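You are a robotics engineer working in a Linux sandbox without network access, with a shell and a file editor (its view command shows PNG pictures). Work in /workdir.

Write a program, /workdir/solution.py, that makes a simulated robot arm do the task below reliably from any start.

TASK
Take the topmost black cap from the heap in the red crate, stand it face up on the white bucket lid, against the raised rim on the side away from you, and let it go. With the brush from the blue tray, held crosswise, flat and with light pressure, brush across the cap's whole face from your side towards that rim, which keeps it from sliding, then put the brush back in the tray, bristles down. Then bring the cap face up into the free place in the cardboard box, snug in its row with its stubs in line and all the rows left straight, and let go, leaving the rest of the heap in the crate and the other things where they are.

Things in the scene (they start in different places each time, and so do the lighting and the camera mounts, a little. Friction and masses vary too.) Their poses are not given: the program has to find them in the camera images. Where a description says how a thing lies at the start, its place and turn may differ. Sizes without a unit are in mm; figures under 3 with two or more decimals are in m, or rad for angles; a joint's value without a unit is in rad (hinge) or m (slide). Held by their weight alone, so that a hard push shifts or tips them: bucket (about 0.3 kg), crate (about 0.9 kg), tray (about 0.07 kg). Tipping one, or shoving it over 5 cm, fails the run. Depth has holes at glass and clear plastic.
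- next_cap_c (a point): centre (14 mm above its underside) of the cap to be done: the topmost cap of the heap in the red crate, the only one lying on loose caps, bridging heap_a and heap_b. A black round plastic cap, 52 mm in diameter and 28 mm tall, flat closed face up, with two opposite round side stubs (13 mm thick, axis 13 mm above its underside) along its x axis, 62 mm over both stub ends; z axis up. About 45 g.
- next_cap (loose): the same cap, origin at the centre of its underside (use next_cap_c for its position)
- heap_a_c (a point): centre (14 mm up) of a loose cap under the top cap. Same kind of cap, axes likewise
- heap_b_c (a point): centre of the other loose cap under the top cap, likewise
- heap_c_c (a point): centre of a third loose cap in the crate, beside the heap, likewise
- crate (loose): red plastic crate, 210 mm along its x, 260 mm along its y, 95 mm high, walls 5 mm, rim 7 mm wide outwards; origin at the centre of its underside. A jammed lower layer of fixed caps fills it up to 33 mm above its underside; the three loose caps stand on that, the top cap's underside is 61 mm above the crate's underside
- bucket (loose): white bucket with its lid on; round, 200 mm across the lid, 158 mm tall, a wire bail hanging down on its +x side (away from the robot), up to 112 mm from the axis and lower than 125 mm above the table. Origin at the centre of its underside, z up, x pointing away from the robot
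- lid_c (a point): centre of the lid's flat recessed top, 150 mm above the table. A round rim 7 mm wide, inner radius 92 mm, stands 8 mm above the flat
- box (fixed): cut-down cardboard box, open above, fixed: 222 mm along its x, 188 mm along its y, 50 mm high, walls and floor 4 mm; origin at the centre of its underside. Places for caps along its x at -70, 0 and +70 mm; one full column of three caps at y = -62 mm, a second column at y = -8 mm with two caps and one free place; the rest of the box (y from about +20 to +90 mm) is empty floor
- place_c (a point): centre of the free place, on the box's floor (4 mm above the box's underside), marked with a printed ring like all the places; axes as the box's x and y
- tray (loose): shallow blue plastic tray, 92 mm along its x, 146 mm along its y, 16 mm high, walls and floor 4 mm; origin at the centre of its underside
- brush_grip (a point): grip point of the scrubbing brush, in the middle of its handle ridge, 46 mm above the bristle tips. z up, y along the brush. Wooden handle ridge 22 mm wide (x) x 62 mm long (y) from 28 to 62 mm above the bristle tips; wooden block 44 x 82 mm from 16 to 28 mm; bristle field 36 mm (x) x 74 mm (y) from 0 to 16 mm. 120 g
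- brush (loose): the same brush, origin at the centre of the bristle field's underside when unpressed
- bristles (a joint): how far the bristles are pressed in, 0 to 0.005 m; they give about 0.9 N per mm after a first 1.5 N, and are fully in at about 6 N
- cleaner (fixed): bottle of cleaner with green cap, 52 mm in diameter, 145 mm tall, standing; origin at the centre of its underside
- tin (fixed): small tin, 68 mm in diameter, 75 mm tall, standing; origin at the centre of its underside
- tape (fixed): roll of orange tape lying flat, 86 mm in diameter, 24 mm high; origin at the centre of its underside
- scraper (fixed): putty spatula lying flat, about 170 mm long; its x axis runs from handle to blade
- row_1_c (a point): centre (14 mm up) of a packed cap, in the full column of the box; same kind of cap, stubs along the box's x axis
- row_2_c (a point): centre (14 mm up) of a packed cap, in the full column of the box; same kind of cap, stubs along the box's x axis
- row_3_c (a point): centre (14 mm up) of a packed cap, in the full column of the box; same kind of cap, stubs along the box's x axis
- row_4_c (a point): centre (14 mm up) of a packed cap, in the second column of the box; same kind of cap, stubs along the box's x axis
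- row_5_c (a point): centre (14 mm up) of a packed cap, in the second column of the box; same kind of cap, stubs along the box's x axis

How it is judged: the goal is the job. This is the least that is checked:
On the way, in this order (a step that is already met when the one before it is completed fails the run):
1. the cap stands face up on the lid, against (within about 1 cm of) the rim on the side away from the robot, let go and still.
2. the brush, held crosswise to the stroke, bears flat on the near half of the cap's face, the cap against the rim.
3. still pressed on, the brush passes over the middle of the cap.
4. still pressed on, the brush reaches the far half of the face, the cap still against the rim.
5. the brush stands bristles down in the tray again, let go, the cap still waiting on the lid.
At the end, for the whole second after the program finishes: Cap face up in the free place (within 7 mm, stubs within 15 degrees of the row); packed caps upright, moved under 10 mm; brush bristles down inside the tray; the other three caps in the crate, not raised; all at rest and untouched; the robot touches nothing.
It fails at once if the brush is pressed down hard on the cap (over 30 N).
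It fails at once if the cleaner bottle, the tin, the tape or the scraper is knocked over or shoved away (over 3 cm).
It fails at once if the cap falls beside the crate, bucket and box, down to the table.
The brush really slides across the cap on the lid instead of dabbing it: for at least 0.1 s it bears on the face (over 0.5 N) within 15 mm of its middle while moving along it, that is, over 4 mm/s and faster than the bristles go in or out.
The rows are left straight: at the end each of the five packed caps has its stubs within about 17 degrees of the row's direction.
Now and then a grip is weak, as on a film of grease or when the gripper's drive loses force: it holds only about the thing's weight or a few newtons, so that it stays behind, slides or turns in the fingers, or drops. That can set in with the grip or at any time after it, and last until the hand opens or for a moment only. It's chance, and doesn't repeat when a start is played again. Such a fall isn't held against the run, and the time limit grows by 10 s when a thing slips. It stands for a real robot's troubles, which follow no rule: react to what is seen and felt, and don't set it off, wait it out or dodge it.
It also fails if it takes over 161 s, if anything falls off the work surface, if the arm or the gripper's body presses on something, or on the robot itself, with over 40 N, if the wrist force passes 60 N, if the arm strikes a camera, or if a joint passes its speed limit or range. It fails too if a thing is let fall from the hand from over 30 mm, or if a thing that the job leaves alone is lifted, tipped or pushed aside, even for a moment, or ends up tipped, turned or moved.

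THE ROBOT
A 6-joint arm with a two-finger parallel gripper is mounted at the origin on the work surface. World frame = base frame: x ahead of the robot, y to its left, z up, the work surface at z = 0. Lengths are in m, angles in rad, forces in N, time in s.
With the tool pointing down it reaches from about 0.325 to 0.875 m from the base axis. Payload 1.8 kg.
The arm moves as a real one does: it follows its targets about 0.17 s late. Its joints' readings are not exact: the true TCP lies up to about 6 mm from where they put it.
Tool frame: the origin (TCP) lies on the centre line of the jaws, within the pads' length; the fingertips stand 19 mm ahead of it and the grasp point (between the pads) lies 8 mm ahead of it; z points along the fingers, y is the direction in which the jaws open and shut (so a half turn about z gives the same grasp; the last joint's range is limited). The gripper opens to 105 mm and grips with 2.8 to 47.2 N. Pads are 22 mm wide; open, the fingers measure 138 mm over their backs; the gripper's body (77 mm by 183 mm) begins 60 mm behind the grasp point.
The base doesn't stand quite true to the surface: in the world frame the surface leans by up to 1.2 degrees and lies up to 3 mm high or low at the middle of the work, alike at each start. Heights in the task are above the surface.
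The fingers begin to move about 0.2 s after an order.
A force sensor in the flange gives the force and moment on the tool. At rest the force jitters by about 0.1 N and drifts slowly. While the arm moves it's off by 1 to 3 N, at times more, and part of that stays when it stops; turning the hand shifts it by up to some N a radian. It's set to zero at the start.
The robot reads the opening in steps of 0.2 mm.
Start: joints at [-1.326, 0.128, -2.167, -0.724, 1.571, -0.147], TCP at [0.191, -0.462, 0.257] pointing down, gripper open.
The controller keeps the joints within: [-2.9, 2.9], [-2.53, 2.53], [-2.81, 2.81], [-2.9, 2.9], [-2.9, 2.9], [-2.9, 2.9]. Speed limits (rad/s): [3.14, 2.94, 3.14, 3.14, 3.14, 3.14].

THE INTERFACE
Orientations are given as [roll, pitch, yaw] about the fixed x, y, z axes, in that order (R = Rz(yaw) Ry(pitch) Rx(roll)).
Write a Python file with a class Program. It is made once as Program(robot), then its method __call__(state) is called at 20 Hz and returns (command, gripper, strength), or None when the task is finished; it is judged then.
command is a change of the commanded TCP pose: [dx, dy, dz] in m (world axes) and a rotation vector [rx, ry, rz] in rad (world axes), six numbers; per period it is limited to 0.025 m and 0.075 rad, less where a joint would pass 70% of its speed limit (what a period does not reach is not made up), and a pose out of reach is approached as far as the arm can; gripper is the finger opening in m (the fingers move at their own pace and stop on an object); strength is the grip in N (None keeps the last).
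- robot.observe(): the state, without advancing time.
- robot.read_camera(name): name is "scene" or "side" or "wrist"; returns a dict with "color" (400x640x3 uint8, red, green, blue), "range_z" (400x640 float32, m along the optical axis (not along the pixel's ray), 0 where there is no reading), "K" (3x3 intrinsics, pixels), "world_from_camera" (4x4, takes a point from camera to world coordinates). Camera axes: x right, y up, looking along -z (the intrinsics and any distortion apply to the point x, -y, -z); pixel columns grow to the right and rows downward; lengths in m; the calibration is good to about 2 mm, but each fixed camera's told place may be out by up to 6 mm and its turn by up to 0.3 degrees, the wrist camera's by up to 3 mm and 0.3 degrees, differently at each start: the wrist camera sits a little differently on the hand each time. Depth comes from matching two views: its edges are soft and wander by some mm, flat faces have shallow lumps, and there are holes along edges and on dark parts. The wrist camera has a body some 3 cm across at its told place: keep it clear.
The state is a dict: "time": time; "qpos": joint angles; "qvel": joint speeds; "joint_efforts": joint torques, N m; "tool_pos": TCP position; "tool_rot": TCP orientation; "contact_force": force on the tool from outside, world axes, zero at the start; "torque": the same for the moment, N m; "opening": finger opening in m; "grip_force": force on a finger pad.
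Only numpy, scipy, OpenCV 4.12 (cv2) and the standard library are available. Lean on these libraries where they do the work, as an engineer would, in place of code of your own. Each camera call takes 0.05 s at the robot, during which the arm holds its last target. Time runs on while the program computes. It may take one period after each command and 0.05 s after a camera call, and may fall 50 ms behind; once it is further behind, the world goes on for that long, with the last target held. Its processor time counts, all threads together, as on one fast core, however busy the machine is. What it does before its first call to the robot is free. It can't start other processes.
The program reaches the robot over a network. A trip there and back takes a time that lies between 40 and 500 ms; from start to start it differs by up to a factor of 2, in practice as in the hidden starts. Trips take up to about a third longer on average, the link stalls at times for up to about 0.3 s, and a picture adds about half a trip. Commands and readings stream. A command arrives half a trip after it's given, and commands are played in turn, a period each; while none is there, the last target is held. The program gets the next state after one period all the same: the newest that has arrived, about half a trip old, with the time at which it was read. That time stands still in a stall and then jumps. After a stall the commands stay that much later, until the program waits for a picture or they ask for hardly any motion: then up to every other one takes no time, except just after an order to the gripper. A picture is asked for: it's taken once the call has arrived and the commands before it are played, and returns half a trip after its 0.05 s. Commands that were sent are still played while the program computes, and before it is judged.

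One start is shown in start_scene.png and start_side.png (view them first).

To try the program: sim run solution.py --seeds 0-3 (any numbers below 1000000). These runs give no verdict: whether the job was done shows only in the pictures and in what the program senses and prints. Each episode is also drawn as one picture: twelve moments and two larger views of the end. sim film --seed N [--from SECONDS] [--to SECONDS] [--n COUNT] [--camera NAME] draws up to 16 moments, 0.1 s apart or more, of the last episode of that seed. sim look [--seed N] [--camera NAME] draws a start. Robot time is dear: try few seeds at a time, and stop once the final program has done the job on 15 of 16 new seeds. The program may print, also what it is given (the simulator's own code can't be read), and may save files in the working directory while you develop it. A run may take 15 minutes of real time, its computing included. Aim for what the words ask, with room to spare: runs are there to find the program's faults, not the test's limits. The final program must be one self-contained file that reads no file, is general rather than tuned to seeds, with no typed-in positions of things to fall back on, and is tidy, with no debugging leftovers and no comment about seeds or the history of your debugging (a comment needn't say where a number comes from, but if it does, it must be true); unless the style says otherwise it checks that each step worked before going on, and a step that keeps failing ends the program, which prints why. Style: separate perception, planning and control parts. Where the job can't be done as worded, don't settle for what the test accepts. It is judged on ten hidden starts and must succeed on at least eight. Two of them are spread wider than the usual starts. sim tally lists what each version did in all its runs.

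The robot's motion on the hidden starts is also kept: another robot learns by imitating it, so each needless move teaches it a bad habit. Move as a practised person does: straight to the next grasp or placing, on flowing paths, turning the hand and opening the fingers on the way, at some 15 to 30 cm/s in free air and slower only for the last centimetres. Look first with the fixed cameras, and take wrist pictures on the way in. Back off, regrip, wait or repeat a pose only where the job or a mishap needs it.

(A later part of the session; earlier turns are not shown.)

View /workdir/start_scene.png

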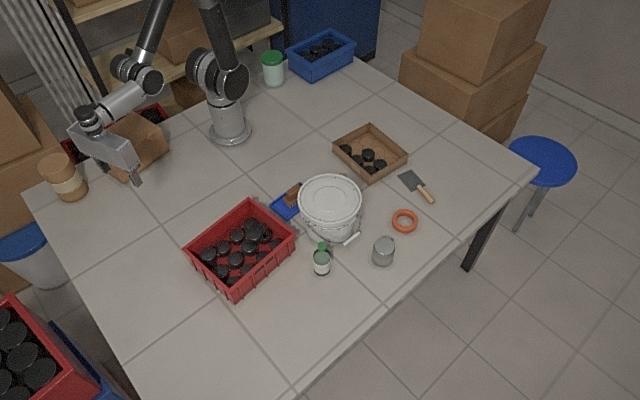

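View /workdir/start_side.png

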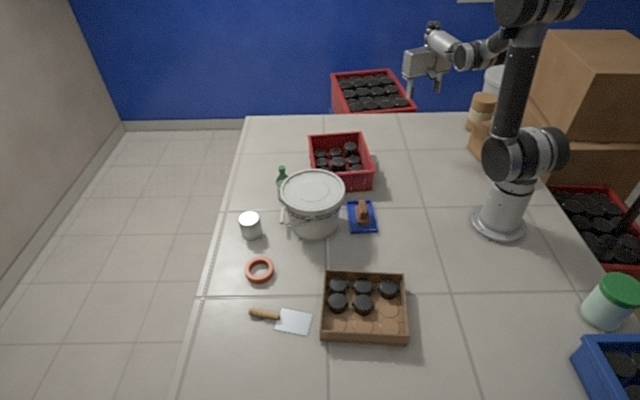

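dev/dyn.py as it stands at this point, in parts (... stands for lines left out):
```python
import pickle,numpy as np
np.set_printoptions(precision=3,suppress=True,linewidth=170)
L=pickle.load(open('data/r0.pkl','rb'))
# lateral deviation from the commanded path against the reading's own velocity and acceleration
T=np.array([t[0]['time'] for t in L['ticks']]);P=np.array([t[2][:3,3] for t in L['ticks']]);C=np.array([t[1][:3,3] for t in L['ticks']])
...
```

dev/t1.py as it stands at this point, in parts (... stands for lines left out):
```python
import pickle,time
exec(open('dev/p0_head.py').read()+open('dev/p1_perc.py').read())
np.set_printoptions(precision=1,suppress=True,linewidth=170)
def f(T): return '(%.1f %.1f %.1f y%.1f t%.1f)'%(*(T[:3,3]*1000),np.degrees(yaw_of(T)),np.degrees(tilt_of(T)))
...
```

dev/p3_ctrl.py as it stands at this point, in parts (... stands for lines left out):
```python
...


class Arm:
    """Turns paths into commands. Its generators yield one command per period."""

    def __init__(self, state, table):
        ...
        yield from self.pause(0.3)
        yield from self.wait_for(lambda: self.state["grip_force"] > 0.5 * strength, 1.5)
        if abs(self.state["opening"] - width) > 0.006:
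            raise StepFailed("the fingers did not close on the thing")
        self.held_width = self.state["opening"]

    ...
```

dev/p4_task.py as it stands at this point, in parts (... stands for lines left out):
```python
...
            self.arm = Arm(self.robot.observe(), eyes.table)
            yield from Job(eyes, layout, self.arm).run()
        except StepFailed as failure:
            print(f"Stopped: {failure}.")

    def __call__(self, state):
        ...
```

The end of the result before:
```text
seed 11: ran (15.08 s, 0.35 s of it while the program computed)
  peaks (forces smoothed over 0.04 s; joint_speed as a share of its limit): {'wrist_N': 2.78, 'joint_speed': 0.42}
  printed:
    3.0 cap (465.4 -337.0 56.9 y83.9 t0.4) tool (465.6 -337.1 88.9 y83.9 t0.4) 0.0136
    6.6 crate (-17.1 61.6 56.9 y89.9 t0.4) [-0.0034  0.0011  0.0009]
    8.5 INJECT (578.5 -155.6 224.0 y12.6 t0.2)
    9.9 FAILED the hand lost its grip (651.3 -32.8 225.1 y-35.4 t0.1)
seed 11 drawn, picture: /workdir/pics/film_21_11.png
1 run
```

```bash
cd /workdir; python3 - <<'E'
import pickle,cv2,numpy as np
L=pickle.load(open(f'/workdir/data/r11.pkl','rb'));ims=[p['color'][...,::-1] for p in L['pics'][-4:]]
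cv2.imwrite('/workdir/pics/a.png',np.vstack([np.hstack(ims[:2]),np.hstack(ims[2:])]))
E
```

View /workdir/pics/a.png

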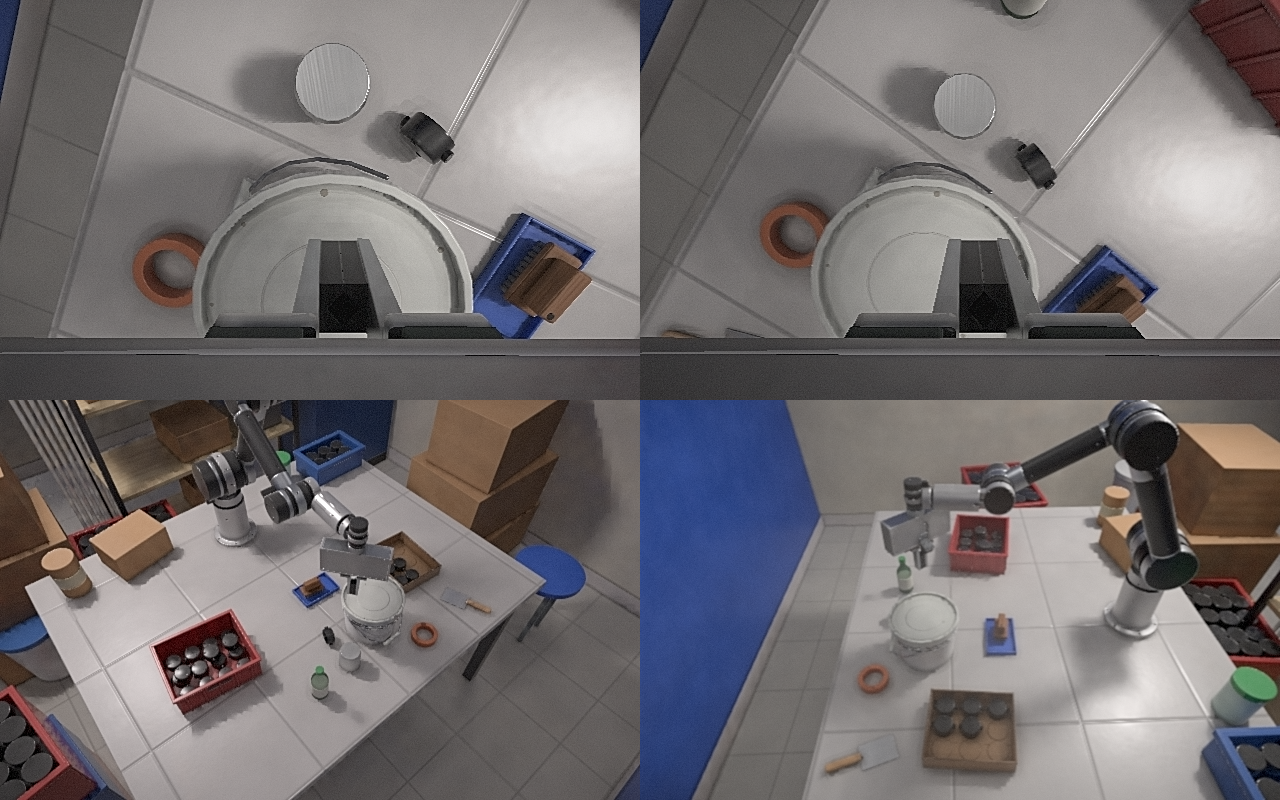

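```bash
cd /workdir; cp data/r11.pkl data/r911.pkl; python3 - <<'E'
exec(open('dev/lib.py').read())
r=Replay(11);L=r.L
a=L['pics'][3];rows=[]
def z(p,y,x,h=45):
    c=(255*(p['color'][y-h:y+h,x-h:x+h,::-1]/255)**.55).astype(np.uint8);d=p['range_z'][y-h:y+h,x-h:x+h];m=np.median(d)
    d=cv2.applyColorMap(np.clip((m-d+.01)/.07*255,0,255).astype(np.uint8),cv2.COLORMAP_TURBO)
    return cv2.resize(np.hstack([c,d]),(1000,500),interpolation=cv2.INTER_CUBIC)
L0=pickle.load(open('data/r0.pkl','rb'))
cv2.imwrite('pics/a.png',np.vstack([np.hstack([z(a,138,427),z(L['pics'][5],236,329,20)]),np.hstack([z(L0['pics'][3],260,338,70),z(L0['pics'][5],213,213,50)])]))
E
```

View /workdir/pics/a.png

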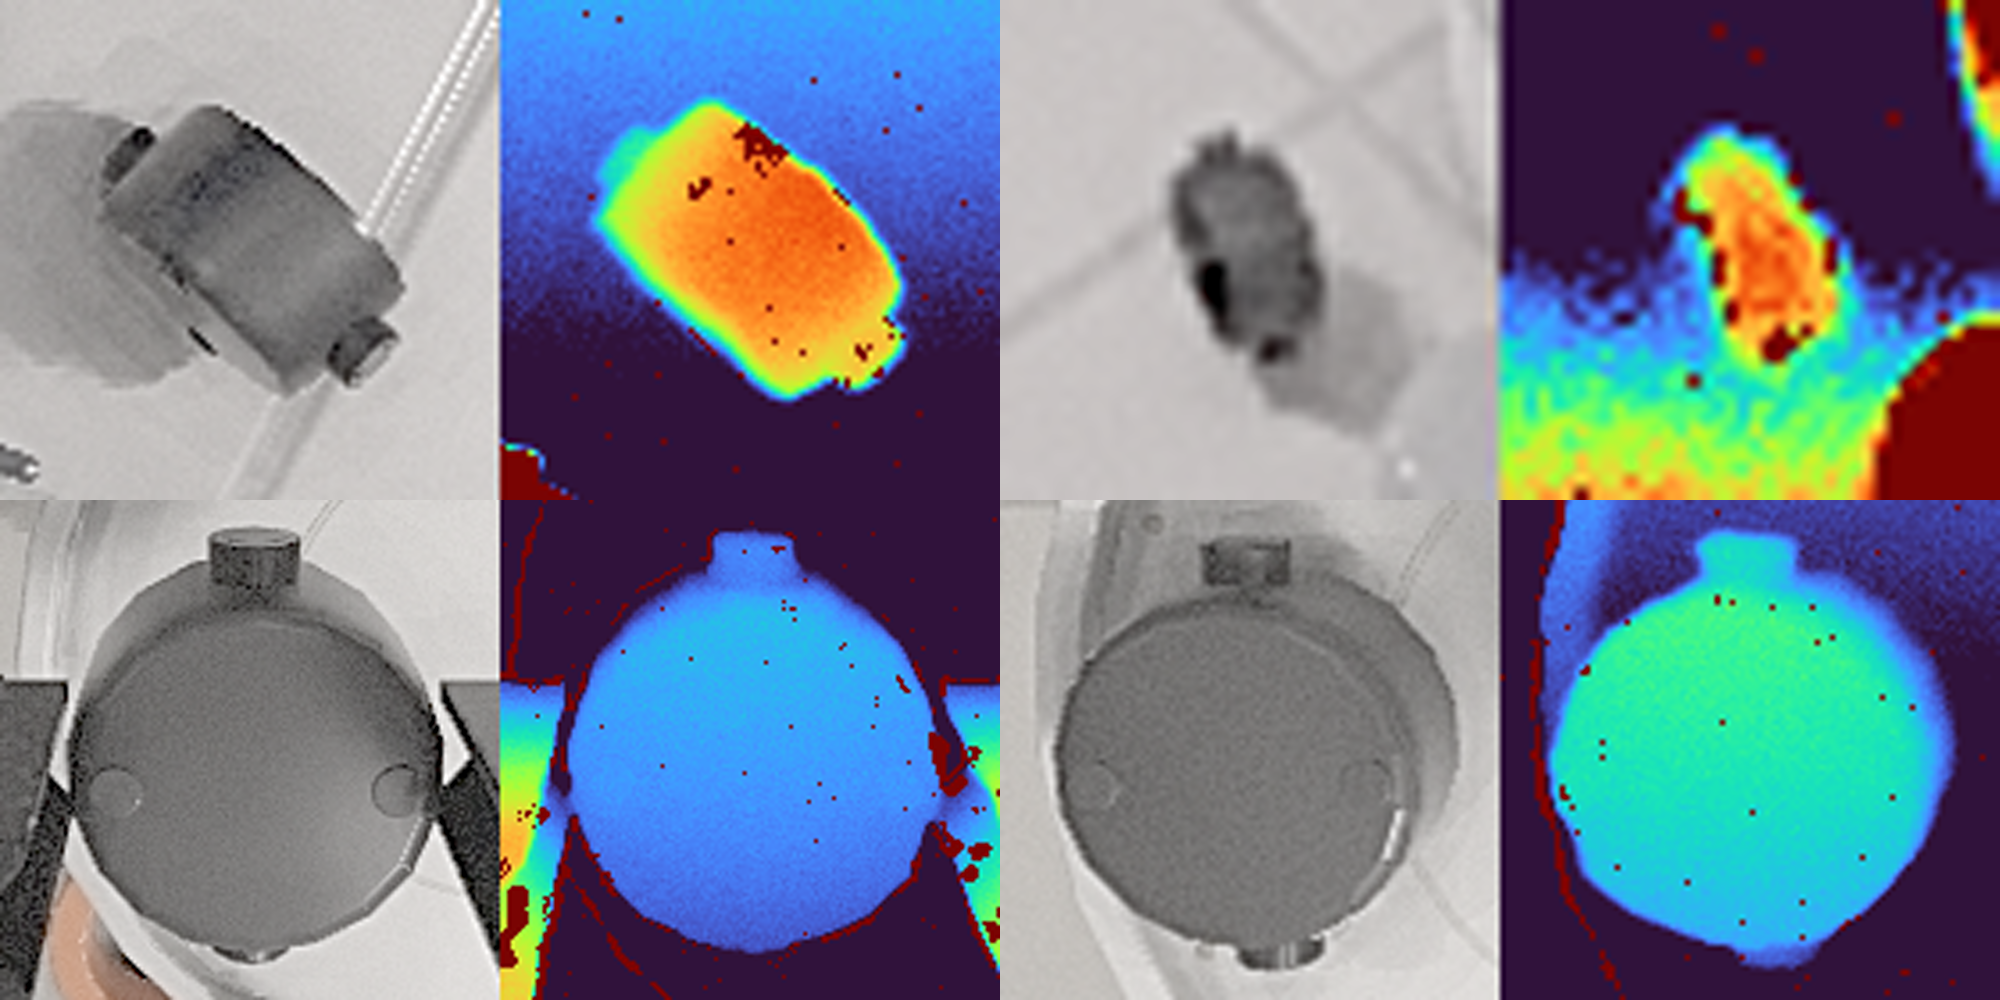

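```bash
cd /workdir; python3 - <<'E'
s=open('dev/p0_head.py').read()
s=s.replace("from scipy.spatial.transform","from scipy.spatial import cKDTree\nfrom scipy.spatial.transform")
s=s.replace("from collections import deque","from collections import Counter, deque")
s+='''def tray_distance(points):
    outline = block_distance(*(abs(points[:, :2]) - TRAY_HALF).T)
    walls = block_distance(abs(outline + FLOOR / 2) - FLOOR / 2, points[:, 2] - TRAY_HEIGHT)
    return np.minimum(walls, block_distance(outline, points[:, 2] - FLOOR))


class Shape:
    """A thing that is handled: its surface, the ways it can lie and the ways it can be pinched.

    `lies` are (pitch, roll) pairs, `pinches` are (height of the middle, finger axis, width), and
    `righting` is the tilt from which it safely settles upright when let go.
    """

    def __init__(self, name, distance, lies, pinches, righting):
        self.name, self.distance, self.righting = name, distance, righting
        self.lies, self.pinches = lies, pinches
        grid = np.mgrid[-0.045:0.0451:0.003, -0.045:0.0451:0.003, -0.001:0.066:0.003]
        grid = grid.reshape(3, -1).T
        grid = grid[abs(distance(grid)) < 0.0016]
        normals = np.transpose([distance(grid + step) - distance(grid - step)
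                                for step in 1e-4 * np.eye(3)])
        self.normals = normals / np.maximum(np.linalg.norm(normals, axis=1)[:, None], 1e-9)
        self.surface = grid - self.normals * distance(grid)[:, None]


CAP = Shape("cap", cap_distance, [(0, 0), (0, 0.7), (0, np.pi / 2)],
            [(0.014, (np.cos(a), np.sin(a), 0), 2 * CAP_RADIUS) for a in np.radians([55, 90, 125])]
            + [(0.014, (0, 0, 1), CAP_HEIGHT)], np.radians(42))
BRUSH = Shape("brush", brush_distance,
              [(0, 0), (0.7, 0), (1.75, 0), (np.pi, 0), (0, 0.7), (0, 1.75)],
              [(0.022, (0, 1, 0), 0.082), (0.022, (1, 0, 0), 0.044),
               (0.048, (0, 1, 0), RIDGE_LENGTH)], np.radians(8))


'''
s=s.replace("TRAY_HALF = np.array([0.046, 0.073])","TRAY_HALF, TRAY_HEIGHT = np.array([0.046, 0.073]), 0.016")
open('dev/p0_head.py','w').write(s)

s=open('dev/p1_perc.py').read()
s=s.replace('''    def fixed_view(self):
        """Both fixed''','''    def fixed_view(self, names=("scene", "side")):
        """The fixed''').replace('for name in ("scene", "side"):','for name in names:')
s=s.replace('''def top_view(points):
    """Which cells of the work area hold any of the points."""
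    cells = np.round((points[:, :2] - MAP_ORIGIN) / MAP_CELL).astype(int)
    cells = cells[np.all((cells >= 0) & (cells < MAP_SHAPE), axis=1)]
    grid = np.zeros(MAP_SHAPE, np.float32)
    grid[cells[:, 0], cells[:, 1]] = 1
''','''def map_cells(points):
    cells = np.round((points[:, :2] - MAP_ORIGIN) / MAP_CELL).astype(int)
    return tuple(np.clip(cells, 0, np.subtract(MAP_SHAPE, 1)).T)


def top_view(points):
    """Which cells of the work area hold any of the points."""
    grid = np.zeros(MAP_SHAPE, np.float32)
    grid[map_cells(points)] = 1
''')
s=s.replace('''    brush = required("brush", match_top_view(
        [layer(0.048, 0.08)], rectangle_template((RIDGE_WIDTH / 2, RIDGE_LENGTH / 2)),
        0.05, [yaw_of(tray)], (tray, 0.03)), 0.1)
''','''    brush = required("brush", match_ridge(view, tray), 0.1)
''')
s=s.replace('''def find_layout''','''def match_ridge(view, place):
    """The handle of a brush standing near `place`, in the fixed cameras' points."""
    ridge = top_view(view.points[between(view.points[:, 2], 0.053, 0.08)])
    return match_top_view([ridge], rectangle_template((RIDGE_WIDTH / 2, RIDGE_LENGTH / 2)),
                          0.05, [yaw_of(place)], (place, 0.03))


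def find_layout''')
a=s.index("    fringe = points[between(radius");b=s.index("def find_standing_cap")
s=s[:a]+'''    return fit_stubs(points, cap)


'''+s[b:]
s=s.replace('''def fit_cap(points''','''def fit_stubs(points, cap):
    """Turn a fitted cap about its axis until its stubs fit too."""
    inner = local(cap, points)
    radius = np.hypot(inner[:, 0], inner[:, 1])
    fringe = points[between(radius, 0.0275, 0.033) & between(inner[:, 2], 0.010, 0.022)]
    if len(fringe):
        turns = [cap @ pose(yaw=yaw) for yaw in np.radians(np.arange(-90, 90, 5))]
        cap = min(turns, key=lambda turn: misfit(fringe, cap_distance, turn))
    edge = points[between(radius, 0.022, 0.034) & between(inner[:, 2], 0.004, 0.032)]
    return register(thinned(edge, 1500), cap_distance, cap, free=(0, 1, 5), scales=(0.001,))


def fit_cap(points''')
s=s.replace('''def fit_cap(points, guess):''','''def fit_cap(view, guess):''').replace('''    inner = local(guess, points)
    near = (np.hypot(inner[:, 0], inner[:, 1]) < 0.04) & between(inner[:, 2], 0.008, 0.04)
    points = points[near]
    cap = register(thinned(points, 900), cap_distance, guess, free=(0, 1, 2, 3, 4))''','''    inner = local(guess, view.points)
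    near = (np.hypot(inner[:, 0], inner[:, 1]) < 0.04) & between(inner[:, 2], 0.008, 0.04)
    points = view.points[near & ~is_red(view.colours)]
    cap = register(thinned(points, 900), cap_distance, guess, free=(0, 1, 2, 3, 4))''').replace("return fit_cap(points, raised","return fit_cap(view, raised")
s+='''def fit_tray(view, guess):
    points = points_near(view.points[is_blue(view.colours)], tray_distance, guess, 0.05)
    tray = register(thinned(points, 800), tray_distance, guess, free=(2,), scales=(0.002,))
    return register(thinned(points, 800), tray_distance, tray, free=(0, 1, 2, 5),
                    scales=(0.01, 0.002))


def find_standing(shape, view, guess):
    return (find_standing_cap if shape is CAP else find_standing_brush)(view, guess)


def fit_held(shape, view, grasp):
    """Where the thing sits in the tool frame, though it may have slid or swung in the fingers."""
    for slide, swing in [(0, 0), (0.011, 0), (0.005, 0.5), (0.005, -0.5)]:
        guess = view.tool @ pose(z=0.008 + slide, pitch=swing) @ pose(z=-0.008) @ grasp
        try:
            found = (fit_cap if shape is CAP else fit_brush)(view, guess)
        except StepFailed:
            continue
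        return inverse(view.tool) @ same_way_round(found, guess)
    raise StepFailed(f"the {shape.name} is not to be seen in the hand")


def same_way_round(frame, model):
    """Both things look the same after a half turn: take the turn that agrees with `model`."""
    return frame if frame[:3, 0] @ model[:3, 0] > 0 else frame @ pose(yaw=np.pi)


def fit_lying(shape, points):
    """The best pose of a shape lying any way up in a clump of points, and how well it fits."""
    sample, top = thinned(points, 300), np.percentile(points[:, 2], 98)
    middle = (points[:, :2].min(axis=0) + points[:, :2].max(axis=0)) / 2
    guesses = []
    for pitch, roll in shape.lies:
        turns = []
        for yaw in np.radians(np.arange(0, 360, 20)):
            turn = pose(yaw=yaw, pitch=pitch, roll=roll)
            surface = transform(turn, shape.surface)
            low, high = surface.min(axis=0), surface.max(axis=0)
            turns.append(pose(*(middle - (low + high)[:2] / 2), top - high[2]) @ turn)
        guesses.append(min(turns, key=lambda turn: misfit(sample, shape.distance, turn)))
    tree = cKDTree(points)

    def score(frame):
        upper = transform(frame, shape.surface[shape.normals @ frame[2, :3] > 0.6])
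        return (np.mean(tree.query(upper)[0] < 0.004)
                * np.mean(abs(shape.distance(local(frame, sample))) < 0.0015))

    best = max((register(sample, shape.distance, guess, scales=(0.004, 0.001))
                for guess in guesses), key=score)
    return score(best), best


def find_fallen(shape, view, scenery):
    """A thing lying anywhere in the view: among the points that are not part of the scenery."""
    points = view.points[between(view.points[:, 2], 0.004, 0.26)
                         & ~is_red(view.colours) & ~is_blue(view.colours)]
    points = points[np.isinf(scenery.query(points, distance_upper_bound=0.007)[0])]
    solid = cv2.morphologyEx(top_view(points), cv2.MORPH_OPEN, np.ones((4, 4), np.uint8))
    _, labels = cv2.connectedComponents(cv2.dilate(solid.astype(np.uint8), None))
    areas, labels = np.bincount(labels.ravel()) * MAP_CELL ** 2, labels[map_cells(points)]
    clumps = [points[labels == label] for label in np.argsort(-areas)[1:4] if areas[label] > 8e-4]
    found = required(shape.name, max([fit_lying(shape, clump) for clump in clumps if len(clump) > 80],
                                     key=lambda fit: fit[0], default=(0, None)), 0.4)
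    points = points_near(view.points, shape.distance, found, 0.007)
    found = register(thinned(points, 1200), shape.distance, found, scales=(0.0007,))
    return fit_stubs(points, found) if shape is CAP else found


def obstacles_around(shape, view, frame):
    """What is seen around a thing, as columns of points reaching down to the table."""
    points = view.points[np.linalg.norm(view.points[:, :2] - frame[:2, 3], axis=1) < 0.25]
    points = points[(shape.distance(local(frame, points)) > 0.007) & (points[:, 2] < 0.2)]
    heights = np.full(MAP_SHAPE, -1.0, np.float32)
    np.maximum.at(heights, map_cells(points), points[:, 2])
    heights = np.minimum(heights, cv2.dilate(heights, 1 - np.diag([0, 1, 0]).astype(np.uint8)))
    lowest = np.maximum(cv2.erode(heights, None), 0)
    columns = []
    for drop in np.arange(0, 0.17, 0.012):
        cells = np.argwhere(heights - drop > (lowest if drop else -0.5))
        columns.append(np.c_[MAP_ORIGIN + cells * MAP_CELL, heights[tuple(cells.T)] - drop])
    return np.vstack(columns)


'''
open('dev/p1_perc.py','w').write(s)

s=open('dev/p2_plan.py').read()
s=s.replace('''CAP_OPENING = 0.072
''','''REACH = 0.33, 0.87
MOST_TILT = np.radians(53)
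CAP_OPENING = 0.072
''').replace("OVER_BUCKET = BUCKET_HEIGHT + 0.025\n","PUSH_LENGTH = 0.025                    # leaves room for a finger between the cap and the full column\n\nGrasp = namedtuple(\"Grasp\", \"tool width opening\")\n")
a=s.index("def carry(");b=s.index("def descend(")
s=s[:a]+'''def carry(start, goal, hang, lid):
    """Up as far as the way needs, across, and down; `hang` is how far the load reaches down."""
    span = goal[:2, 3] - start[:2, 3]
    length = max(np.linalg.norm(span), 1e-6)
    nearest = start[:2, 3] + span * np.clip((lid[:2, 3] - start[:2, 3]) @ span / length ** 2, 0, 1)
    height = goal[2, 3]
    if length > 0.04:
        by_bucket = np.linalg.norm(nearest - lid[:2, 3]) < BUCKET_RADIUS + 0.07
        height = max(height, lid[2, 3] + hang + (CAP_HEIGHT + 0.014 if by_bucket else 0.0))

    def corner(tool):
        beside_bucket = between(distance_xy(tool, lid), BUCKET_RADIUS, BUCKET_RADIUS + 0.06)
        return Waypoint(at_height(tool, height), FAST, 0.04 if beside_bucket else 0.08)

    path = []
    if start[2, 3] < height - 0.003:
        lift = np.clip(height - start[2, 3] - 0.02, 0.001, 0.016)
        path += [Waypoint(raised(start, lift), NEAR), corner(start)]
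    if goal[2, 3] < height - 0.003:
        path.append(corner(goal))
    return path + [Waypoint(goal, FAST)]


'''+s[b:]
a=s.index("def descend(");b=s.index("def bucket_wall")
s=s[:a]+'''def descend(start, goal, straight, last_speed=SLOW):
    """Line up `straight` above the goal and go down to it, slowly for the last centimetre."""
    spare = max(start[2, 3] - goal[2, 3] - straight, 0.002) / 2
    return [Waypoint(raised(goal, straight + spare), FAST, spare),
            Waypoint(raised(goal, 0.008), 0.15), Waypoint(goal, last_speed)]


def hand_clearance(obstacles, tool, opening):
    """The least distance from obstacle points to fingers, body, motor, wrist and camera."""
    x, y, z = local(tool, obstacles).T
    half = FINGER_THICKNESS / 2
    fingers = block_distance(abs(x) - FINGER_HALF_WIDTH, abs(abs(y) - opening / 2 - half) - half,
                             z - FINGERTIP)
    body = block_distance(abs(x) - 0.022, abs(y) - 0.092, z + 0.052, -0.17 - z)
    motor = block_distance(abs(x + 0.02) - 0.037, abs(y) - 0.03, z + 0.065, -0.17 - z)
    wrist = block_distance(np.hypot(x, y) - 0.06, z + 0.17, -0.3 - z)
    camera = np.linalg.norm(np.c_[x, y, z] - TOOL_FROM_CAMERA[:3, 3], axis=1) - 0.022
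    return np.minimum.reduce([fingers, body, motor, wrist, camera]).min(initial=1.0)


def reachable(tool):
    """Whether the wrist's place and turn are within the arm's range."""
    wrist, tilt = tool @ pose(z=-0.22), tilt_of(tool @ DOWN)
    return (between(np.hypot(*wrist[:2, 3]), *REACH) and tilt < MOST_TILT
            and abs(wrist_turn(tool)) < WRIST_RANGE - 0.6 * tilt)


'''+s[b:]
a=s.index("def best_grasp(");b=s.index("def rim_spot")
s=s[:a]+'''def cheapest(options, room, start, wanted):
    """Among (cost, grasp) options, the best one with room for the hand and little turning."""
    options = sorted(((cost + 0.2 * abs(wrist_turn(grasp.tool) - wrist_turn(start)), grasp)
                      for cost, grasp in options if reachable(grasp.tool)), key=lambda o: o[0])
    best_cost, best = np.inf, None
    for cost, grasp in options:
        if cost >= best_cost:
            break
        free = room(grasp)
        cost += 200 * max(wanted - free, 0)
        if free > 0.001 and cost < best_cost:
            best_cost, best = cost, grasp
    if best is None:
        raise NoRoom("there is no room for the hand")
    return best


def cap_grasp(cap, obstacles, start, most_skew):
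    """Across the round body, between the stubs."""
    options = [(abs(skew) + 40 * (CAP_OPENING - opening),
                Grasp(cap @ pose(yaw=flip + skew) @ CAP_GRASP, 2 * CAP_RADIUS, opening))
               for skew in np.linspace(-most_skew, most_skew, 7) for flip in (0, np.pi)
               for opening in (CAP_OPENING, 0.062)]
    return cheapest(options, lambda g: hand_clearance(obstacles, g.tool, g.opening), start, 0.007)


def brush_grasp(brush, obstacles, start, home, wall):
    """Across the ridge; by its ends, or leaning, where the hand's body has no room for that.

    The same hold must also fit beside the bucket's `wall` with the brush back at its `home`.
    """
    options = []
    for quarter in range(4):
        width, cost = (RIDGE_WIDTH, 0.0) if quarter % 2 else (RIDGE_LENGTH, 0.7)
        for lean in (0.0, 0.2, -0.2, 0.4, -0.4):
            tool = (brush @ pose(z=RIDGE_GRASP_HEIGHT, yaw=quarter * np.pi / 2, pitch=lean)
                    @ pose(z=0.008) @ DOWN)
            options.append((cost + 2 * abs(lean), Grasp(tool, width, width + 0.024)))

    def room(grasp):
        back = [tool for tool in placings(home, inverse(grasp.tool) @ brush) if reachable(tool)]
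        return min(hand_clearance(obstacles, grasp.tool, grasp.opening),
                   max((hand_clearance(wall, tool, grasp.opening) for tool in back), default=0))

    return cheapest(options, room, start, 0.012)


def placings(target, held):
    """The two tool poses that put the held thing on the target, one way round or the other."""
    return [target @ pose(yaw=flip) @ inverse(held) for flip in (0, np.pi)]


def placing(target, held, preferred_yaw, obstacles=np.empty((0, 3))):
    return min(placings(target, held), key=lambda tool: (
        abs(wrist_turn(tool)) > WRIST_RANGE, hand_clearance(obstacles, tool, 0.05) < 0.005,
        abs(wrap(yaw_of(tool) - preferred_yaw))))


def spare_spot(lid):
    """Where things are stood to be gripped anew, clear of the cap's place by the rim."""
    return lid @ pose(x=-0.02)


def pinches(shape, frame):
    """All the grasps of a thing at `frame` in which the fingers touch only with their pads."""
    for height, axis, width in shape.pinches:
        first = np.cross(axis, (1, 0, 0) if axis[2] else (0, 0, 1))
        for angle in np.radians(np.arange(0, 360, 12)):
            approach = np.cos(angle) * first + np.sin(angle) * np.cross(axis, first)
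            beyond = -0.004 if axis[2] else 0.003
            hold = pose(*((0, 0, height) + (beyond - FINGERTIP) * approach))
            hold[:3, :3] = np.transpose([np.cross(axis, approach), axis, approach])
            if (tilt_of(frame @ hold @ DOWN) < MOST_TILT
                    and hand_clearance(shape.surface, hold, width + 0.002) > 0):
                for flip in (0, np.pi):
                    yield Grasp(frame @ hold @ pose(yaw=flip), width, width + 0.02)


def next_lies(shape, frame, hold, on_lid):
    """(cost, up direction in the thing's frame) of the ways in which it could be put down."""
    back = -hold[:3, 2]
    sideways = back * (1, 1, 0) if shape is CAP else np.array([back[0], 0, 0])
    away = np.arccos(back[2])
    lean = np.clip(away - 0.7, 0, shape.righting)
    yield lean, np.sin(lean) * back * (1, 1, 0) / max(np.sin(away), 1e-6) + (0, 0, np.cos(lean))
    if tilt_of(frame) > 2.3 and np.linalg.norm(sideways) > 0.1:
        yield 3.0, sideways / np.linalg.norm(sideways)
    if not on_lid:
        yield 6.0, frame[2, :3]


def righting_move(shape, frame, obstacles, start, lid, lid_obstacles):
    """A grasp, and the thing's pose when put down on the lid upright or a step nearer to that."""
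    on_lid = distance_xy(frame, spare_spot(lid)) < 0.03 and frame[2, 3] > lid[2, 3] - 0.01
    options = []
    for grasp in pinches(shape, frame):
        hold = inverse(frame) @ grasp.tool
        for cost, up in next_lies(shape, frame, hold, on_lid):
            tilt = np.arccos(np.clip(-hold[:3, 2] @ up, -1, 1))
            if reachable(grasp.tool) and tilt < MOST_TILT:
                cost += tilt ** 2 + tilt_of(grasp.tool @ DOWN) ** 2 - 50 * (
                    (shape.surface - shape.surface.mean(axis=0)) @ up).min()
                options.append((cost + 0.2 * abs(wrist_turn(grasp.tool)), grasp, hold, up))
    for _, grasp, hold, up in sorted(options, key=lambda option: option[0]):
        if hand_clearance(obstacles, grasp.tool, grasp.opening) < 0.003:
            continue
        lying = np.eye(4)
        lying[:3, :3] = Rotation.align_vectors([[0, 0, 1]], [up])[0].as_matrix()
        surface = transform(lying, shape.surface)
        lying = pose(*-surface[:, :2].mean(axis=0), 0.001 - surface[:, 2].min()) @ lying
        ends = [(0.0, Grasp(spare_spot(lid) @ pose(yaw=yaw) @ lying @ hold, grasp.width,
                            grasp.width + 0.012)) for yaw in np.radians(np.arange(0, 360, 30))]
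        try:
            end = cheapest(ends, lambda g: hand_clearance(lid_obstacles, g.tool, g.opening),
                           grasp.tool, 0.004)
        except NoRoom:
            continue
        return grasp, end.tool @ inverse(hold)
    raise NoRoom(f"there is no room to turn the {shape.name} upright")


def lid_top(lid):
    """Points on the lid's flat and rim."""
    x, y = np.mgrid[-0.1:0.1:0.004, -0.1:0.1:0.004].reshape(2, -1)
    radius = np.hypot(x, y)
    points = np.c_[x, y, 0.008 * (radius > RIM_RADIUS)]
    return transform(lid, points[radius < BUCKET_RADIUS])


'''+s[b:]
s=s.replace("def wrist_turn",'''class NoRoom(StepFailed):
    """No grasp leaves room for the hand."""


def wrist_turn''',1)
open('dev/p2_plan.py','w').write(s)
E
cat > dev/p3_ctrl.py <<'E'
# ----------------------------------------------------------------------------- control

BRISTLE_STIFFNESS = 900.0
BUMP_FORCE = 30.0

Reading = namedtuple("Reading", "time tool force opening")


class GripFault(StepFailed):
    """The grip has gone weak, or the fingers have lost what they held."""


class Bump(StepFailed):
    """The hand has run into something."""


class Arm:
    """Turns paths into commands. Its generators yield one command per period."""

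    def __init__(self, state, table):
        self.table = table
        self.readings = deque(maxlen=400)
        self.update(state)
        self.target = self.tool
        self.opening, self.strength = state["opening"], 15.0
        self.held_width = None
        self.guarded = True

    def update(self, state):
        roll, pitch, yaw = state["tool_rot"]
        self.state = state
        self.tool = inverse(self.table) @ pose(*state["tool_pos"], yaw, pitch, roll)
        if not self.readings or state["time"] > self.readings[-1].time:
            force = np.asarray(state["contact_force"]) @ self.table[:3, :3]
            self.readings.append(Reading(state["time"], self.tool, force, state["opening"]))

    def is_holding(self):
        return self.held_width is not None and self.state["opening"] > self.held_width - 0.008

    def is_weak(self):
        return self.held_width is not None and self.state["grip_force"] < 0.3 * self.strength

    def last_held_at(self):
        return next((r.tool for r in reversed(self.readings)
                     if r.opening > self.held_width - 0.002), self.tool)

    def step(self, target):
        old, new = self.table @ self.target, self.table @ target
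        turn = Rotation.from_matrix(new[:3, :3] @ old[:3, :3].T).as_rotvec()
        self.target = target
        yield np.r_[new[:3, 3] - old[:3, 3], turn], self.opening, self.strength
        if self.guarded and self.held_width is not None and not self.is_holding():
            raise GripFault("the hand lost what it held")
        if self.guarded and np.linalg.norm(self.readings[-1].force) > BUMP_FORCE:
            raise Bump("the hand ran into something")

    def follow(self, waypoints, mind_grip_near=None):
        """Follow a path; give it up if the grip goes weak while still over `mind_grip_near`."""
        for target in trajectory(self.target, waypoints):
            if (mind_grip_near is not None and self.is_weak()
                    and distance_xy(target, mind_grip_near) < 0.06):
                raise GripFault("the grip went weak")
            yield from self.step(target)

    def pause(self, seconds):
        for _ in range(round(seconds / PERIOD)):
            yield from self.step(self.target)

    def wait_for(self, condition, seconds):
        for _ in range(round(seconds / PERIOD)):
            if condition():
                return True
            yield from self.step(self.target)
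        return False

    def halt(self, back_off):
        """Come to rest after a mishap, with the readings caught up."""
        def offset():
            return np.linalg.norm(self.tool[:3, 3] - self.target[:3, 3])

        self.guarded = False
        if back_off:
            yield from self.follow([Waypoint(raised(self.tool, 0.03), FAST)])
        if not (yield from self.wait_for(lambda: offset() < 0.006, 2.0)):
            self.target = self.tool
        self.guarded = True

    def grip(self, width, strength):
        self.opening, self.strength = 0.0, strength
        yield from self.pause(0.3)
        yield from self.wait_for(lambda: self.state["opening"] < width + 0.003, 1.5)
        yield from self.wait_for(lambda: self.state["grip_force"] > 0.5, 0.3)
        if abs(self.state["opening"] - width) > 0.006:
            self.opening = max(width, self.state["opening"]) + 0.01
            yield from self.pause(0.4)
            raise StepFailed("the fingers did not close on the thing")
        self.held_width = self.state["opening"]

    def release(self, clearance):
        yield from self.pause(0.15)
        self.held_width, self.opening = None, self.held_width + clearance
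        yield from self.pause(0.3)

    def sweep(self, waypoints, first_x, last_x, force):
        """Follow a path that lands and runs on along +x, pressing from first_x on with `force`.

        Readings come late, so each is set against the height correction that was sent for its x.
        Returns x and the pressing force of the readings up to last_x.
        """
        path = trajectory(self.target, waypoints)
        level, began = path[-1][2, 3], self.readings[-1].time
        sent_x, sent_shift, shift = [], [], 0.0

        def felt():
            x, z, push = np.transpose([(r.tool[0, 3], r.tool[2, 3], r.force[2])
                                       for r in self.readings if r.time >= began])
            in_air = z >= min(level + 0.005, z.max())
            return x, push - np.median(push[in_air][-12:])

        for target in path:
            x, push = felt()
            if x[-1] > first_x:
                then = np.interp(x[-3:].mean(), sent_x, sent_shift)
                wanted = then + 0.6 * (push[-3:].mean() - force) / BRISTLE_STIFFNESS
                shift += np.clip(np.clip(wanted, -0.003, 0.003) - shift, -0.0002, 0.0002)
            sent_x.append(target[0, 3])
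            sent_shift.append(shift)
            yield from self.step(raised(target, shift))
        yield from self.wait_for(lambda: self.tool[0, 3] > last_x, 1.5)
        return felt()


E
cat > dev/p4_task.py <<'E'
# -------------------------------------------------------------------------------- task

GRIP_FORCE = 20.0
PRESS_DEPTH, PRESS_FORCE = 0.0016, 2.4         # light enough not to tip the bucket
STROKE_START, STROKE_END = -0.023, 0.022
MOST_FAILURES = 6


def note(*a): pass


class Thing:
    """What is known of the cap or the brush."""

    def __init__(self, shape, frame):
        self.shape = shape
        self.pose = frame                      # where it was last seen or stood
        self.held = None                       # its pose in the tool frame while in the hand
        self.fell_at = None                    # where to search, when it may lie any way up


class Job:
    """The steps of the task, their checks, and what is done after a mishap."""

    def __init__(self, eyes, arm, first_view, layout):
        self.eyes, self.arm = eyes, arm
        self.cap, self.brush = Thing(CAP, layout.cap), Thing(BRUSH, layout.brush)
        self.layout, self.lid, self.box = layout, layout.lid, layout.box
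        self.tray, self.home = layout.tray, None
        self.first_view, self.crate_points = first_view, None
        self.cap_at_rim = self.brushed = self.packed = False
        self.brush_away = self.brush_unchecked = False

    def run(self):
        failures = Counter()
        mishap = None
        while not self.packed:
            step = self.next_step()
            try:
                if mishap:
                    yield from self.recover(mishap)
                    mishap = None
                yield from step()
            except StepFailed as failure:
                mishap, name = failure, step.__name__.replace("_", " ")
                print(f"{self.arm.state['time']:.1f} s, {name}: {failure}.")
                failures[name] += 1
                if failures[name] >= MOST_FAILURES:
                    raise StepFailed(f"'{name}' failed {MOST_FAILURES} times") from failure

    def next_step(self):
        if self.cap_at_rim and not self.brushed:
            return self.brush_the_cap
        if self.brush_away:
            return self.put_brush_back
        return self.pack_the_cap if self.brushed else self.stand_cap_on_lid

    # The steps.

    def stand_cap_on_lid(self):
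        arm, cap = self.arm, self.cap
        yield from self.take(cap, most_skew=0.5)
        tool = placing(raised(rim_spot(self.lid), 0.04), cap.held, -np.pi / 2)
        view = yield from self.bring(cap, tool)
        self.lid = fit_lid(view, self.lid)
        note('lid', self.lid)
        cap.pose = rim_spot(self.lid)
        tool = placing(raised(cap.pose, 0.0003), cap.held, yaw_of(arm.target))
        short = pose(x=-0.004, z=0.0015) @ tool
        yield from arm.follow(descend(arm.target, short, 0.015)[:-1]
                              + [Waypoint(short, SLOW, 0.002), Waypoint(tool, 0.015)])
        yield from self.let_go(cap, 0.014)
        self.cap_at_rim = True

    def brush_the_cap(self):
        arm, cap, brush = self.arm, self.cap, self.brush
        yield from self.take(brush)

        def over_face(x, z):
            face = self.lid @ pose(*local(self.lid, cap.pose[:3, 3]))
            return placing(face @ pose(x=x, z=CAP_HEIGHT + z), brush.held, yaw_of(arm.target))

        view = yield from self.bring(brush, over_face(-0.08, 0.016))
        brush.pose = spare_spot(self.lid)
        if arm.is_weak():
            raise GripFault("the grip went weak")
        self.check_cap_at_rim(view)

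        middle = over_face(0, 0)[0, 3]
        x, push = yield from arm.sweep(
            [Waypoint(over_face(-0.042, 0.007), NEAR),
             Waypoint(over_face(STROKE_START, -PRESS_DEPTH), SLOW),
             Waypoint(over_face(STROKE_END, -PRESS_DEPTH), 0.025)],
            middle + STROKE_START, middle + 0.013, PRESS_FORCE)
        note('stroke', np.interp(np.arange(-.04,.02,.005), x-middle, push).round(1))
        pressed = np.interp(middle + np.linspace(-0.018, 0.012, 15), x, push).reshape(3, 5)
        if pressed.mean(axis=1).min() < 0.9:
            raise StepFailed("the brush did not bear on the whole face")
        self.brushed = True

    def put_brush_back(self):
        arm, brush = self.arm, self.brush
        if brush.held is None:
            yield from self.locate(brush)
            if self.stands_in_tray(brush.pose):
                self.brush_away = False
                return
            yield from self.take(brush)
        wall = bucket_wall(self.lid)
        tool = placing(self.home, brush.held, yaw_of(arm.target), wall)
        view = yield from self.bring(brush, raised(tool, 0.06))
        tray = fit_tray(view, self.tray)
        note('tray', self.tray, tray)
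        if distance_xy(tray, self.tray) > 0.005:
            self.home, self.tray = tray @ inverse(self.tray) @ self.home, tray
        brush.pose = self.home
        yield from arm.follow(
            descend(arm.target, placing(self.home, brush.held, yaw_of(arm.target)), 0.03))
        yield from self.let_go(brush, 0.02)
        self.brush_away, self.brush_unchecked = False, True

    def pack_the_cap(self):
        arm, cap, free_x = self.arm, self.cap, self.layout.free_x
        if cap.held is None and (cap.fell_at is not None or cap.pose[2, 3] < BOX_HEIGHT):
            yield from self.locate(cap)
        if cap.held is not None or not self.lined_up(cap.pose):
            yield from self.take(cap, most_skew=0.1)
            yield from self.stand_cap_in_box()

        place = packing_spot(self.box, free_x, 0.0)
        over = pusher(cap.pose, 0.006, 0.04)
        if arm.target[2, 3] < over[2, 3]:
            yield from arm.follow([Waypoint(at_height(arm.target, over[2, 3]), NEAR)])
        arm.opening = 0.0
        yield from arm.follow([Waypoint(over, 0.15, 0.006),
                               Waypoint(pusher(cap.pose, 0.006, 0.009), NEAR, 0.003),
                               Waypoint(pusher(place, 0.0, 0.009), SLOW)])
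        yield from arm.pause(0.1)
        cap.pose = place
        yield from arm.follow([Waypoint(pusher(place, 0.01, 0.012), NEAR, 0.008),
                               Waypoint(pusher(place, 0.015, 0.09), FAST)])

        view = self.eyes.wrist_view()
        self.box = fit_box(view, self.box, free_x)
        place = packing_spot(self.box, free_x, 0.0)
        cap.pose = find_standing_cap(view, place)
        note('packed', inverse(self.box) @ cap.pose)
        if not self.lined_up(cap.pose) or distance_xy(cap.pose, place) > 0.0045:
            raise StepFailed("the cap does not sit snugly in its place")
        self.packed = True

    def stand_cap_in_box(self):
        """Stand the cap in line with the free place, where there is room for the fingers."""
        arm, cap, free_x = self.arm, self.cap, self.layout.free_x
        roomy = pose(x=-0.08 * free_x, y=0.003)
        tool = placing(packing_spot(self.box, free_x, PUSH_LENGTH) @ roomy, cap.held, 0.0)
        view = yield from self.bring(cap, raised(tool, 0.09))
        self.box = fit_box(view, self.box, free_x)
        note('box', self.box, free_x)
        cap.pose = packing_spot(self.box, free_x, PUSH_LENGTH)
        tool, above = (placing(spot, cap.held, yaw_of(arm.target))
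                       for spot in (cap.pose, cap.pose @ roomy))
        yield from arm.follow([Waypoint(raised(above, 0.06), FAST, 0.015),
                               Waypoint(raised(above, 0.02), NEAR, 0.005),
                               Waypoint(raised(tool, 0.004), 0.05), Waypoint(tool, 0.02)])
        yield from self.let_go(cap, 0.0055)

    # Checks.

    def check_cap_at_rim(self, view):
        self.cap_at_rim = False
        self.cap.pose = find_standing_cap(view, self.cap.pose)
        self.lid = fit_lid(view, self.lid)
        offset = inverse(self.lid) @ self.cap.pose
        note('cap on lid', offset)
        gap = RIM_RADIUS - CAP_RADIUS - np.hypot(*offset[:2, 3])
        if gap > 0.006 or abs(offset[1, 3]) > 0.015 or tilt_of(offset) > 0.07:
            raise StepFailed("the cap does not stand against the rim")
        self.cap_at_rim = True

    def check_brush_in_tray(self):
        self.brush_unchecked = False
        for name in ("side", "scene"):
            score, _ = match_ridge(self.eyes.fixed_view([name]), self.home)
            note('ridge', name, float(score))
            if score > 0.25:
                return
        self.brush_away, self.brush.fell_at = True, self.home
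        raise StepFailed("the brush does not stand in the tray")

    def stands_in_tray(self, brush):
        inside = local(self.tray, transform(brush, BRUSH.surface))
        return tilt_of(brush) < 0.1 and in_rectangle(*inside[:, :2].T, TRAY_HALF - 0.002).all()

    def lined_up(self, cap):
        """Whether a straight push takes the cap into the free place."""
        offset = inverse(packing_spot(self.box, self.layout.free_x, 0.0)) @ cap
        x, y, z = offset[:3, 3]
        return (abs(x) < 0.0045 and between(y, -0.005, PUSH_LENGTH + 0.006) and abs(z) < 0.005
                and tilt_of(offset) < 0.1 and abs(wrap(yaw_of(offset), np.pi)) < 0.2)

    # Finding, taking, carrying and letting go.

    def go(self, tool, thing=None):
        """Move to a tool pose, over whatever is in the way."""
        arm = self.arm
        if thing is None:
            yield from arm.follow(carry(arm.target, tool, FINGERTIP, self.lid))
        else:
            hang = max(-transform(frame @ thing.held, thing.shape.surface)[:, 2].min() + frame[2, 3]
                       for frame in (arm.target, tool))
            yield from arm.follow(carry(arm.target, tool, hang, self.lid), thing.pose)

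    def bring(self, thing, tool):
        """Carry a thing to a tool pose, and see from there how it sits in the hand."""
        yield from self.go(tool, thing)
        view = self.eyes.wrist_view()
        before = thing.held
        thing.held = fit_held(thing.shape, view, thing.held)
        note('held', DOWN @ before, DOWN @ thing.held)
        return view

    def let_go(self, thing, clearance):
        yield from self.arm.release(clearance)
        thing.held = None

    def viewpoint(self, thing):
        """A tool pose on the way in to a thing, turned as it will probably be grasped."""
        frame = thing.pose
        if thing is self.brush and tilt_of(frame) < 0.3:
            wall = bucket_wall(self.lid)
            home = frame if self.home is None else self.home
            try:
                tool = brush_grasp(frame, wall, self.arm.target, home, wall).tool
                return at_height(tool, max(0.19, tool[2, 3] + 0.06))
            except NoRoom:
                pass
        yaw = yaw_of(self.layout.crate) if self.crate_points is None else yaw_of(self.arm.target)
        if thing is self.cap and self.cap_at_rim:
            yaw += wrap(yaw_of(frame) - yaw, np.pi)
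        top = transform(frame, thing.shape.surface)[:, 2].max()
        beside_bucket = distance_xy(frame, self.lid) < BUCKET_RADIUS + 0.07
        return pose(*frame[:2, 3], max(top + 0.055, 0.19 if beside_bucket else 0.17), yaw) @ DOWN

    def locate(self, thing):
        """Go and look at a thing; returns the view."""
        if thing.fell_at is not None:
            yield from self.search(thing)
        yield from self.go(self.viewpoint(thing))
        if thing is self.cap:
            self.arm.opening = CAP_OPENING
        if self.brush_unchecked:
            self.check_brush_in_tray()
        view = self.eyes.wrist_view()
        if thing.fell_at is None:
            try:
                thing.pose = find_standing(thing.shape, view, thing.pose)
            except StepFailed:
                thing.fell_at = thing.pose
        if thing.fell_at is not None:
            thing.pose = find_fallen(thing.shape, view, self.scenery(thing))
            thing.fell_at = None if tilt_of(thing.pose) < 0.1 else thing.pose
        note('located', thing.shape.name, thing.pose)
        if self.crate_points is None:
            self.crate_points = view.points[cap_distance(local(thing.pose, view.points)) > 0.005]
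        if thing is self.brush and self.home is None:
            self.home, self.tray = thing.pose, fit_tray(view, self.tray)
        return view

    def take(self, thing, most_skew=0.0):
        """End up with the thing upright in the hand."""
        arm = self.arm
        for _ in range(5):
            if thing.held is not None:
                return
            view = yield from self.locate(thing)
            wall = bucket_wall(self.lid)
            obstacles = np.vstack([obstacles_around(thing.shape, view, thing.pose), wall])
            try:
                if tilt_of(thing.pose) > 0.5:
                    raise NoRoom(f"the {thing.shape.name} is not upright")
                if thing is self.cap:
                    grasp = cap_grasp(thing.pose, obstacles, arm.target, most_skew)
                else:
                    grasp = brush_grasp(thing.pose, obstacles, arm.target, self.home, wall)
            except NoRoom:
                yield from self.right_on_lid(thing, obstacles)
            else:
                note('grasp', grasp.tool, grasp.opening, hand_clearance(obstacles, grasp.tool, grasp.opening))
                arm.opening = grasp.opening
                straight = 0.03 if thing is self.cap else 0.08
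                yield from arm.follow(descend(arm.target, grasp.tool, straight, 0.06))
                yield from self.close_on(thing, grasp)
        if thing.held is None:
            raise StepFailed(f"the {thing.shape.name} would not stand upright")

    def close_on(self, thing, grasp):
        if thing is self.brush:
            self.brush_away = True
        else:
            self.cap_at_rim = False
        yield from self.arm.grip(grasp.width, GRIP_FORCE)
        thing.held, thing.fell_at = inverse(self.arm.tool) @ thing.pose, None

    # Mishaps.

    def recover(self, mishap):
        """Stop, find out what is still in the hand, and put it down if the grip is weak."""
        arm = self.arm
        yield from arm.halt(back_off=isinstance(mishap, Bump))
        thing = next((t for t in (self.cap, self.brush) if t.held is not None), None)
        if thing is None:
            return
        if not arm.is_holding():
            parted = arm.last_held_at() @ thing.held
            note('parted', parted, thing.pose)
            if np.linalg.norm(parted[:3, 3] - thing.pose[:3, 3]) > 0.035 or tilt_of(parted) > 0.3:
                thing.fell_at = parted
            thing.held = arm.held_width = None
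            yield from arm.follow([Waypoint(raised(arm.target, 0.001), NEAR)])
        elif arm.is_weak() or tilt_of(DOWN @ thing.held) > 0.7:
            yield from self.put_down(thing)

    def put_down(self, thing):
        """Stand the thing back where it was, so that it can be gripped anew."""
        arm = self.arm
        thing.held = fit_held(thing.shape, self.eyes.wrist_view(), thing.held)
        tool = placing(thing.pose, thing.held, yaw_of(arm.target))
        yield from arm.follow(descend(arm.target, tool, 0.02))
        yield from self.let_go(thing, 0.012)

    def scenery(self, thing):
        """Everything but the thing itself, as first seen and in the wrist camera's heights."""
        points = thinned(self.first_view.points[self.first_view.points[:, 2] > 0.006], 40000)
        start = self.layout.cap if thing is self.cap else self.layout.brush
        points = points[thing.shape.distance(local(start, points)) > 0.01]
        parts = [points + (0, 0, self.lid[2, 3] - LID_LEVEL), lid_top(self.lid)]
        if self.crate_points is not None:
            in_crate = in_rectangle(*local(self.layout.crate, self.crate_points)[:, :2].T,
                                    CRATE_HALF)
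            parts.append(thinned(self.crate_points[in_crate], 15000))
        if thing is self.brush:
            parts.append(transform(self.cap.pose, CAP.surface))
        return cKDTree(np.vstack(parts))

    def search(self, thing):
        """Look for a fallen thing from above: where it fell, then over the whole work area."""
        scenery = self.scenery(thing)
        if thing.fell_at is thing.pose:
            return
        for tool in search_poses(thing.fell_at, self.arm.target):
            yield from self.go(tool)
            try:
                thing.pose = find_fallen(thing.shape, self.eyes.wrist_view(), scenery)
            except StepFailed:
                note('not here', tool)
                continue
            note('found', thing.pose)
            return
        raise StepFailed(f"the {thing.shape.name} is nowhere to be seen")

    def right_on_lid(self, thing, obstacles):
        """Take a thing as it lies and put it on the lid upright, or a step nearer to that."""
        arm = self.arm
        on_lid = lid_top(self.lid)
        if thing is self.brush:
            on_lid = np.vstack([on_lid, transform(self.cap.pose, CAP.surface)])
        grasp, end = righting_move(thing.shape, thing.pose, obstacles, arm.target, self.lid, on_lid)
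        note('righting', grasp.tool, grasp.width, end, end @ inverse(thing.pose) @ grasp.tool)
        arm.opening = grasp.opening
        before = grasp.tool @ pose(z=-0.035)
        yield from arm.follow([Waypoint(at_height(before, max(arm.target[2, 3], before[2, 3] + 0.03)), FAST, 0.02),
                               Waypoint(before, 0.15, 0.01), Waypoint(grasp.tool, 0.05)])
        yield from self.close_on(thing, grasp)
        tool = end @ inverse(thing.held)
        yield from self.go(raised(tool, 0.04), thing)
        self.lid = self.lid
        thing.pose = end
        yield from arm.follow(descend(arm.target, tool, 0.02))
        yield from self.let_go(thing, 0.012)
        thing.fell_at = thing.pose
        away = tool @ pose(z=-0.05)
        yield from arm.follow([Waypoint(away, NEAR, 0.015), Waypoint(raised(away, 0.04), FAST)])


class Program:
    def __init__(self, robot):
        self.robot = robot
        self.arm = None
        self.commands = self.run()

    def run(self):
        try:
            eyes = Eyes(self.robot)
            view = eyes.fixed_view()
            layout = find_layout(view)
            self.arm = Arm(self.robot.observe(), eyes.table)
            self.arm.opening = CAP_OPENING
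            yield from Job(eyes, self.arm, view, layout).run()
            print("Done: the cap is brushed and packed, and the brush is back in its tray.")
        except StepFailed as failure:
            print(f"Stopped: {failure}.")

    def __call__(self, state):
        if self.arm:
            self.arm.update(state)
        return next(self.commands, None)
E
cat >> dev/p2_plan.py <<'E'
def search_poses(fell_at, start):
    """Viewpoints for a search: over the fall, then round the work area, nearest first."""
    def over(radius, bearing, height, turn):
        return pose(radius * np.cos(bearing), radius * np.sin(bearing), height,
                    bearing + turn) @ DOWN

    radius, bearing = np.hypot(*fell_at[:2, 3]), np.arctan2(fell_at[1, 3], fell_at[0, 3])
    yield over(np.clip(radius, 0.38, 0.8), bearing, 0.27, wrist_turn(start))
    sweep = [over(r, b, 0.3, 0.0) for r in (0.42, 0.72) for b in (-0.75, -0.25, 0.25, 0.75)]
    yield from sorted(sweep, key=lambda tool: distance_xy(tool, fell_at))


E
sed -i 's/s.arm.force/s.arm.readings[-1].force/' dev/p9_log.py
python3 - <<'E'
exec(open('/workdir/dev/lib.py').read())
r=Replay(911);r.i=-1;fv=r.eyes.fixed_view();L=r.layout
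p=fv.points[fv.points[:,2]>.006];p=p[cap_distance(local(L.cap,p))>.01];tree=cKDTree(np.vstack([p-(0,0,.005),lid_top(L.lid)]))
for i in (3,4):
    v=r.view(i);t=time.process_time();c=find_fallen(CAP,v,tree);print(f(c),c[:3,:3].round(2).tolist(),time.process_time()-t)
t=time.process_time();ob=obstacles_around(CAP,v,c);print(len(ob),time.process_time()-t)
for cc in (c,c@pose(z=.028,roll=np.pi)):
    t=time.process_time();g,e=righting_move(CAP,cc,np.vstack([ob,bucket_wall(L.lid)]),v.tool,L.lid,lid_top(L.lid));print(f(g.tool@DOWN),g.width,f(e),f(e@inverse(cc)@g.tool@DOWN),time.process_time()-t)
x,y=np.mgrid[-.25:.25:.004,-.25:.25:.004].reshape(2,-1);tab=np.c_[x+.5,y-.1,0*x]
for sh,lies in ((CAP,[(np.pi,0)]),(BRUSH,[(1.57,0),(1.88,0),(np.pi,0),(0,1.57),(0,1.85)])):
  for pi,ro in lies:
    for yaw in (0,1,2,4):
        T=pose(.5,-.1,0,yaw,pi,ro);T=raised(T,-transform(T,sh.surface)[:,2].min());t=time.process_time()
        try: g,e=righting_move(sh,T,tab,v.tool,L.lid,lid_top(L.lid));print(sh.name,pi,ro,f(g.tool@DOWN),g.width,f(e),f(e@inverse(T)@g.tool@DOWN),round(time.process_time()-t,2))
        except StepFailed as z: print(sh.name,pi,ro,z)
E
```

```text
(627.6 -53.1 21.7 y162.9 t88.9) [[-0.8, 0.51, 0.31], [0.25, -0.18, 0.95], [0.54, 0.84, 0.02]] 0.7929762939999998
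(636.3 -26.3 22.5 y-16.7 t91.9) [[0.81, 0.5, -0.31], [-0.24, -0.19, -0.95], [-0.54, 0.84, -0.03]] 0.7089364690000002
12054 0.07186429100000069
Traceback (most recent call last):
  File "<stdin>", line 8, in <module>
  File "<string>", line 865, in righting_move
NoRoom: there is no room to turn the cap upright
```

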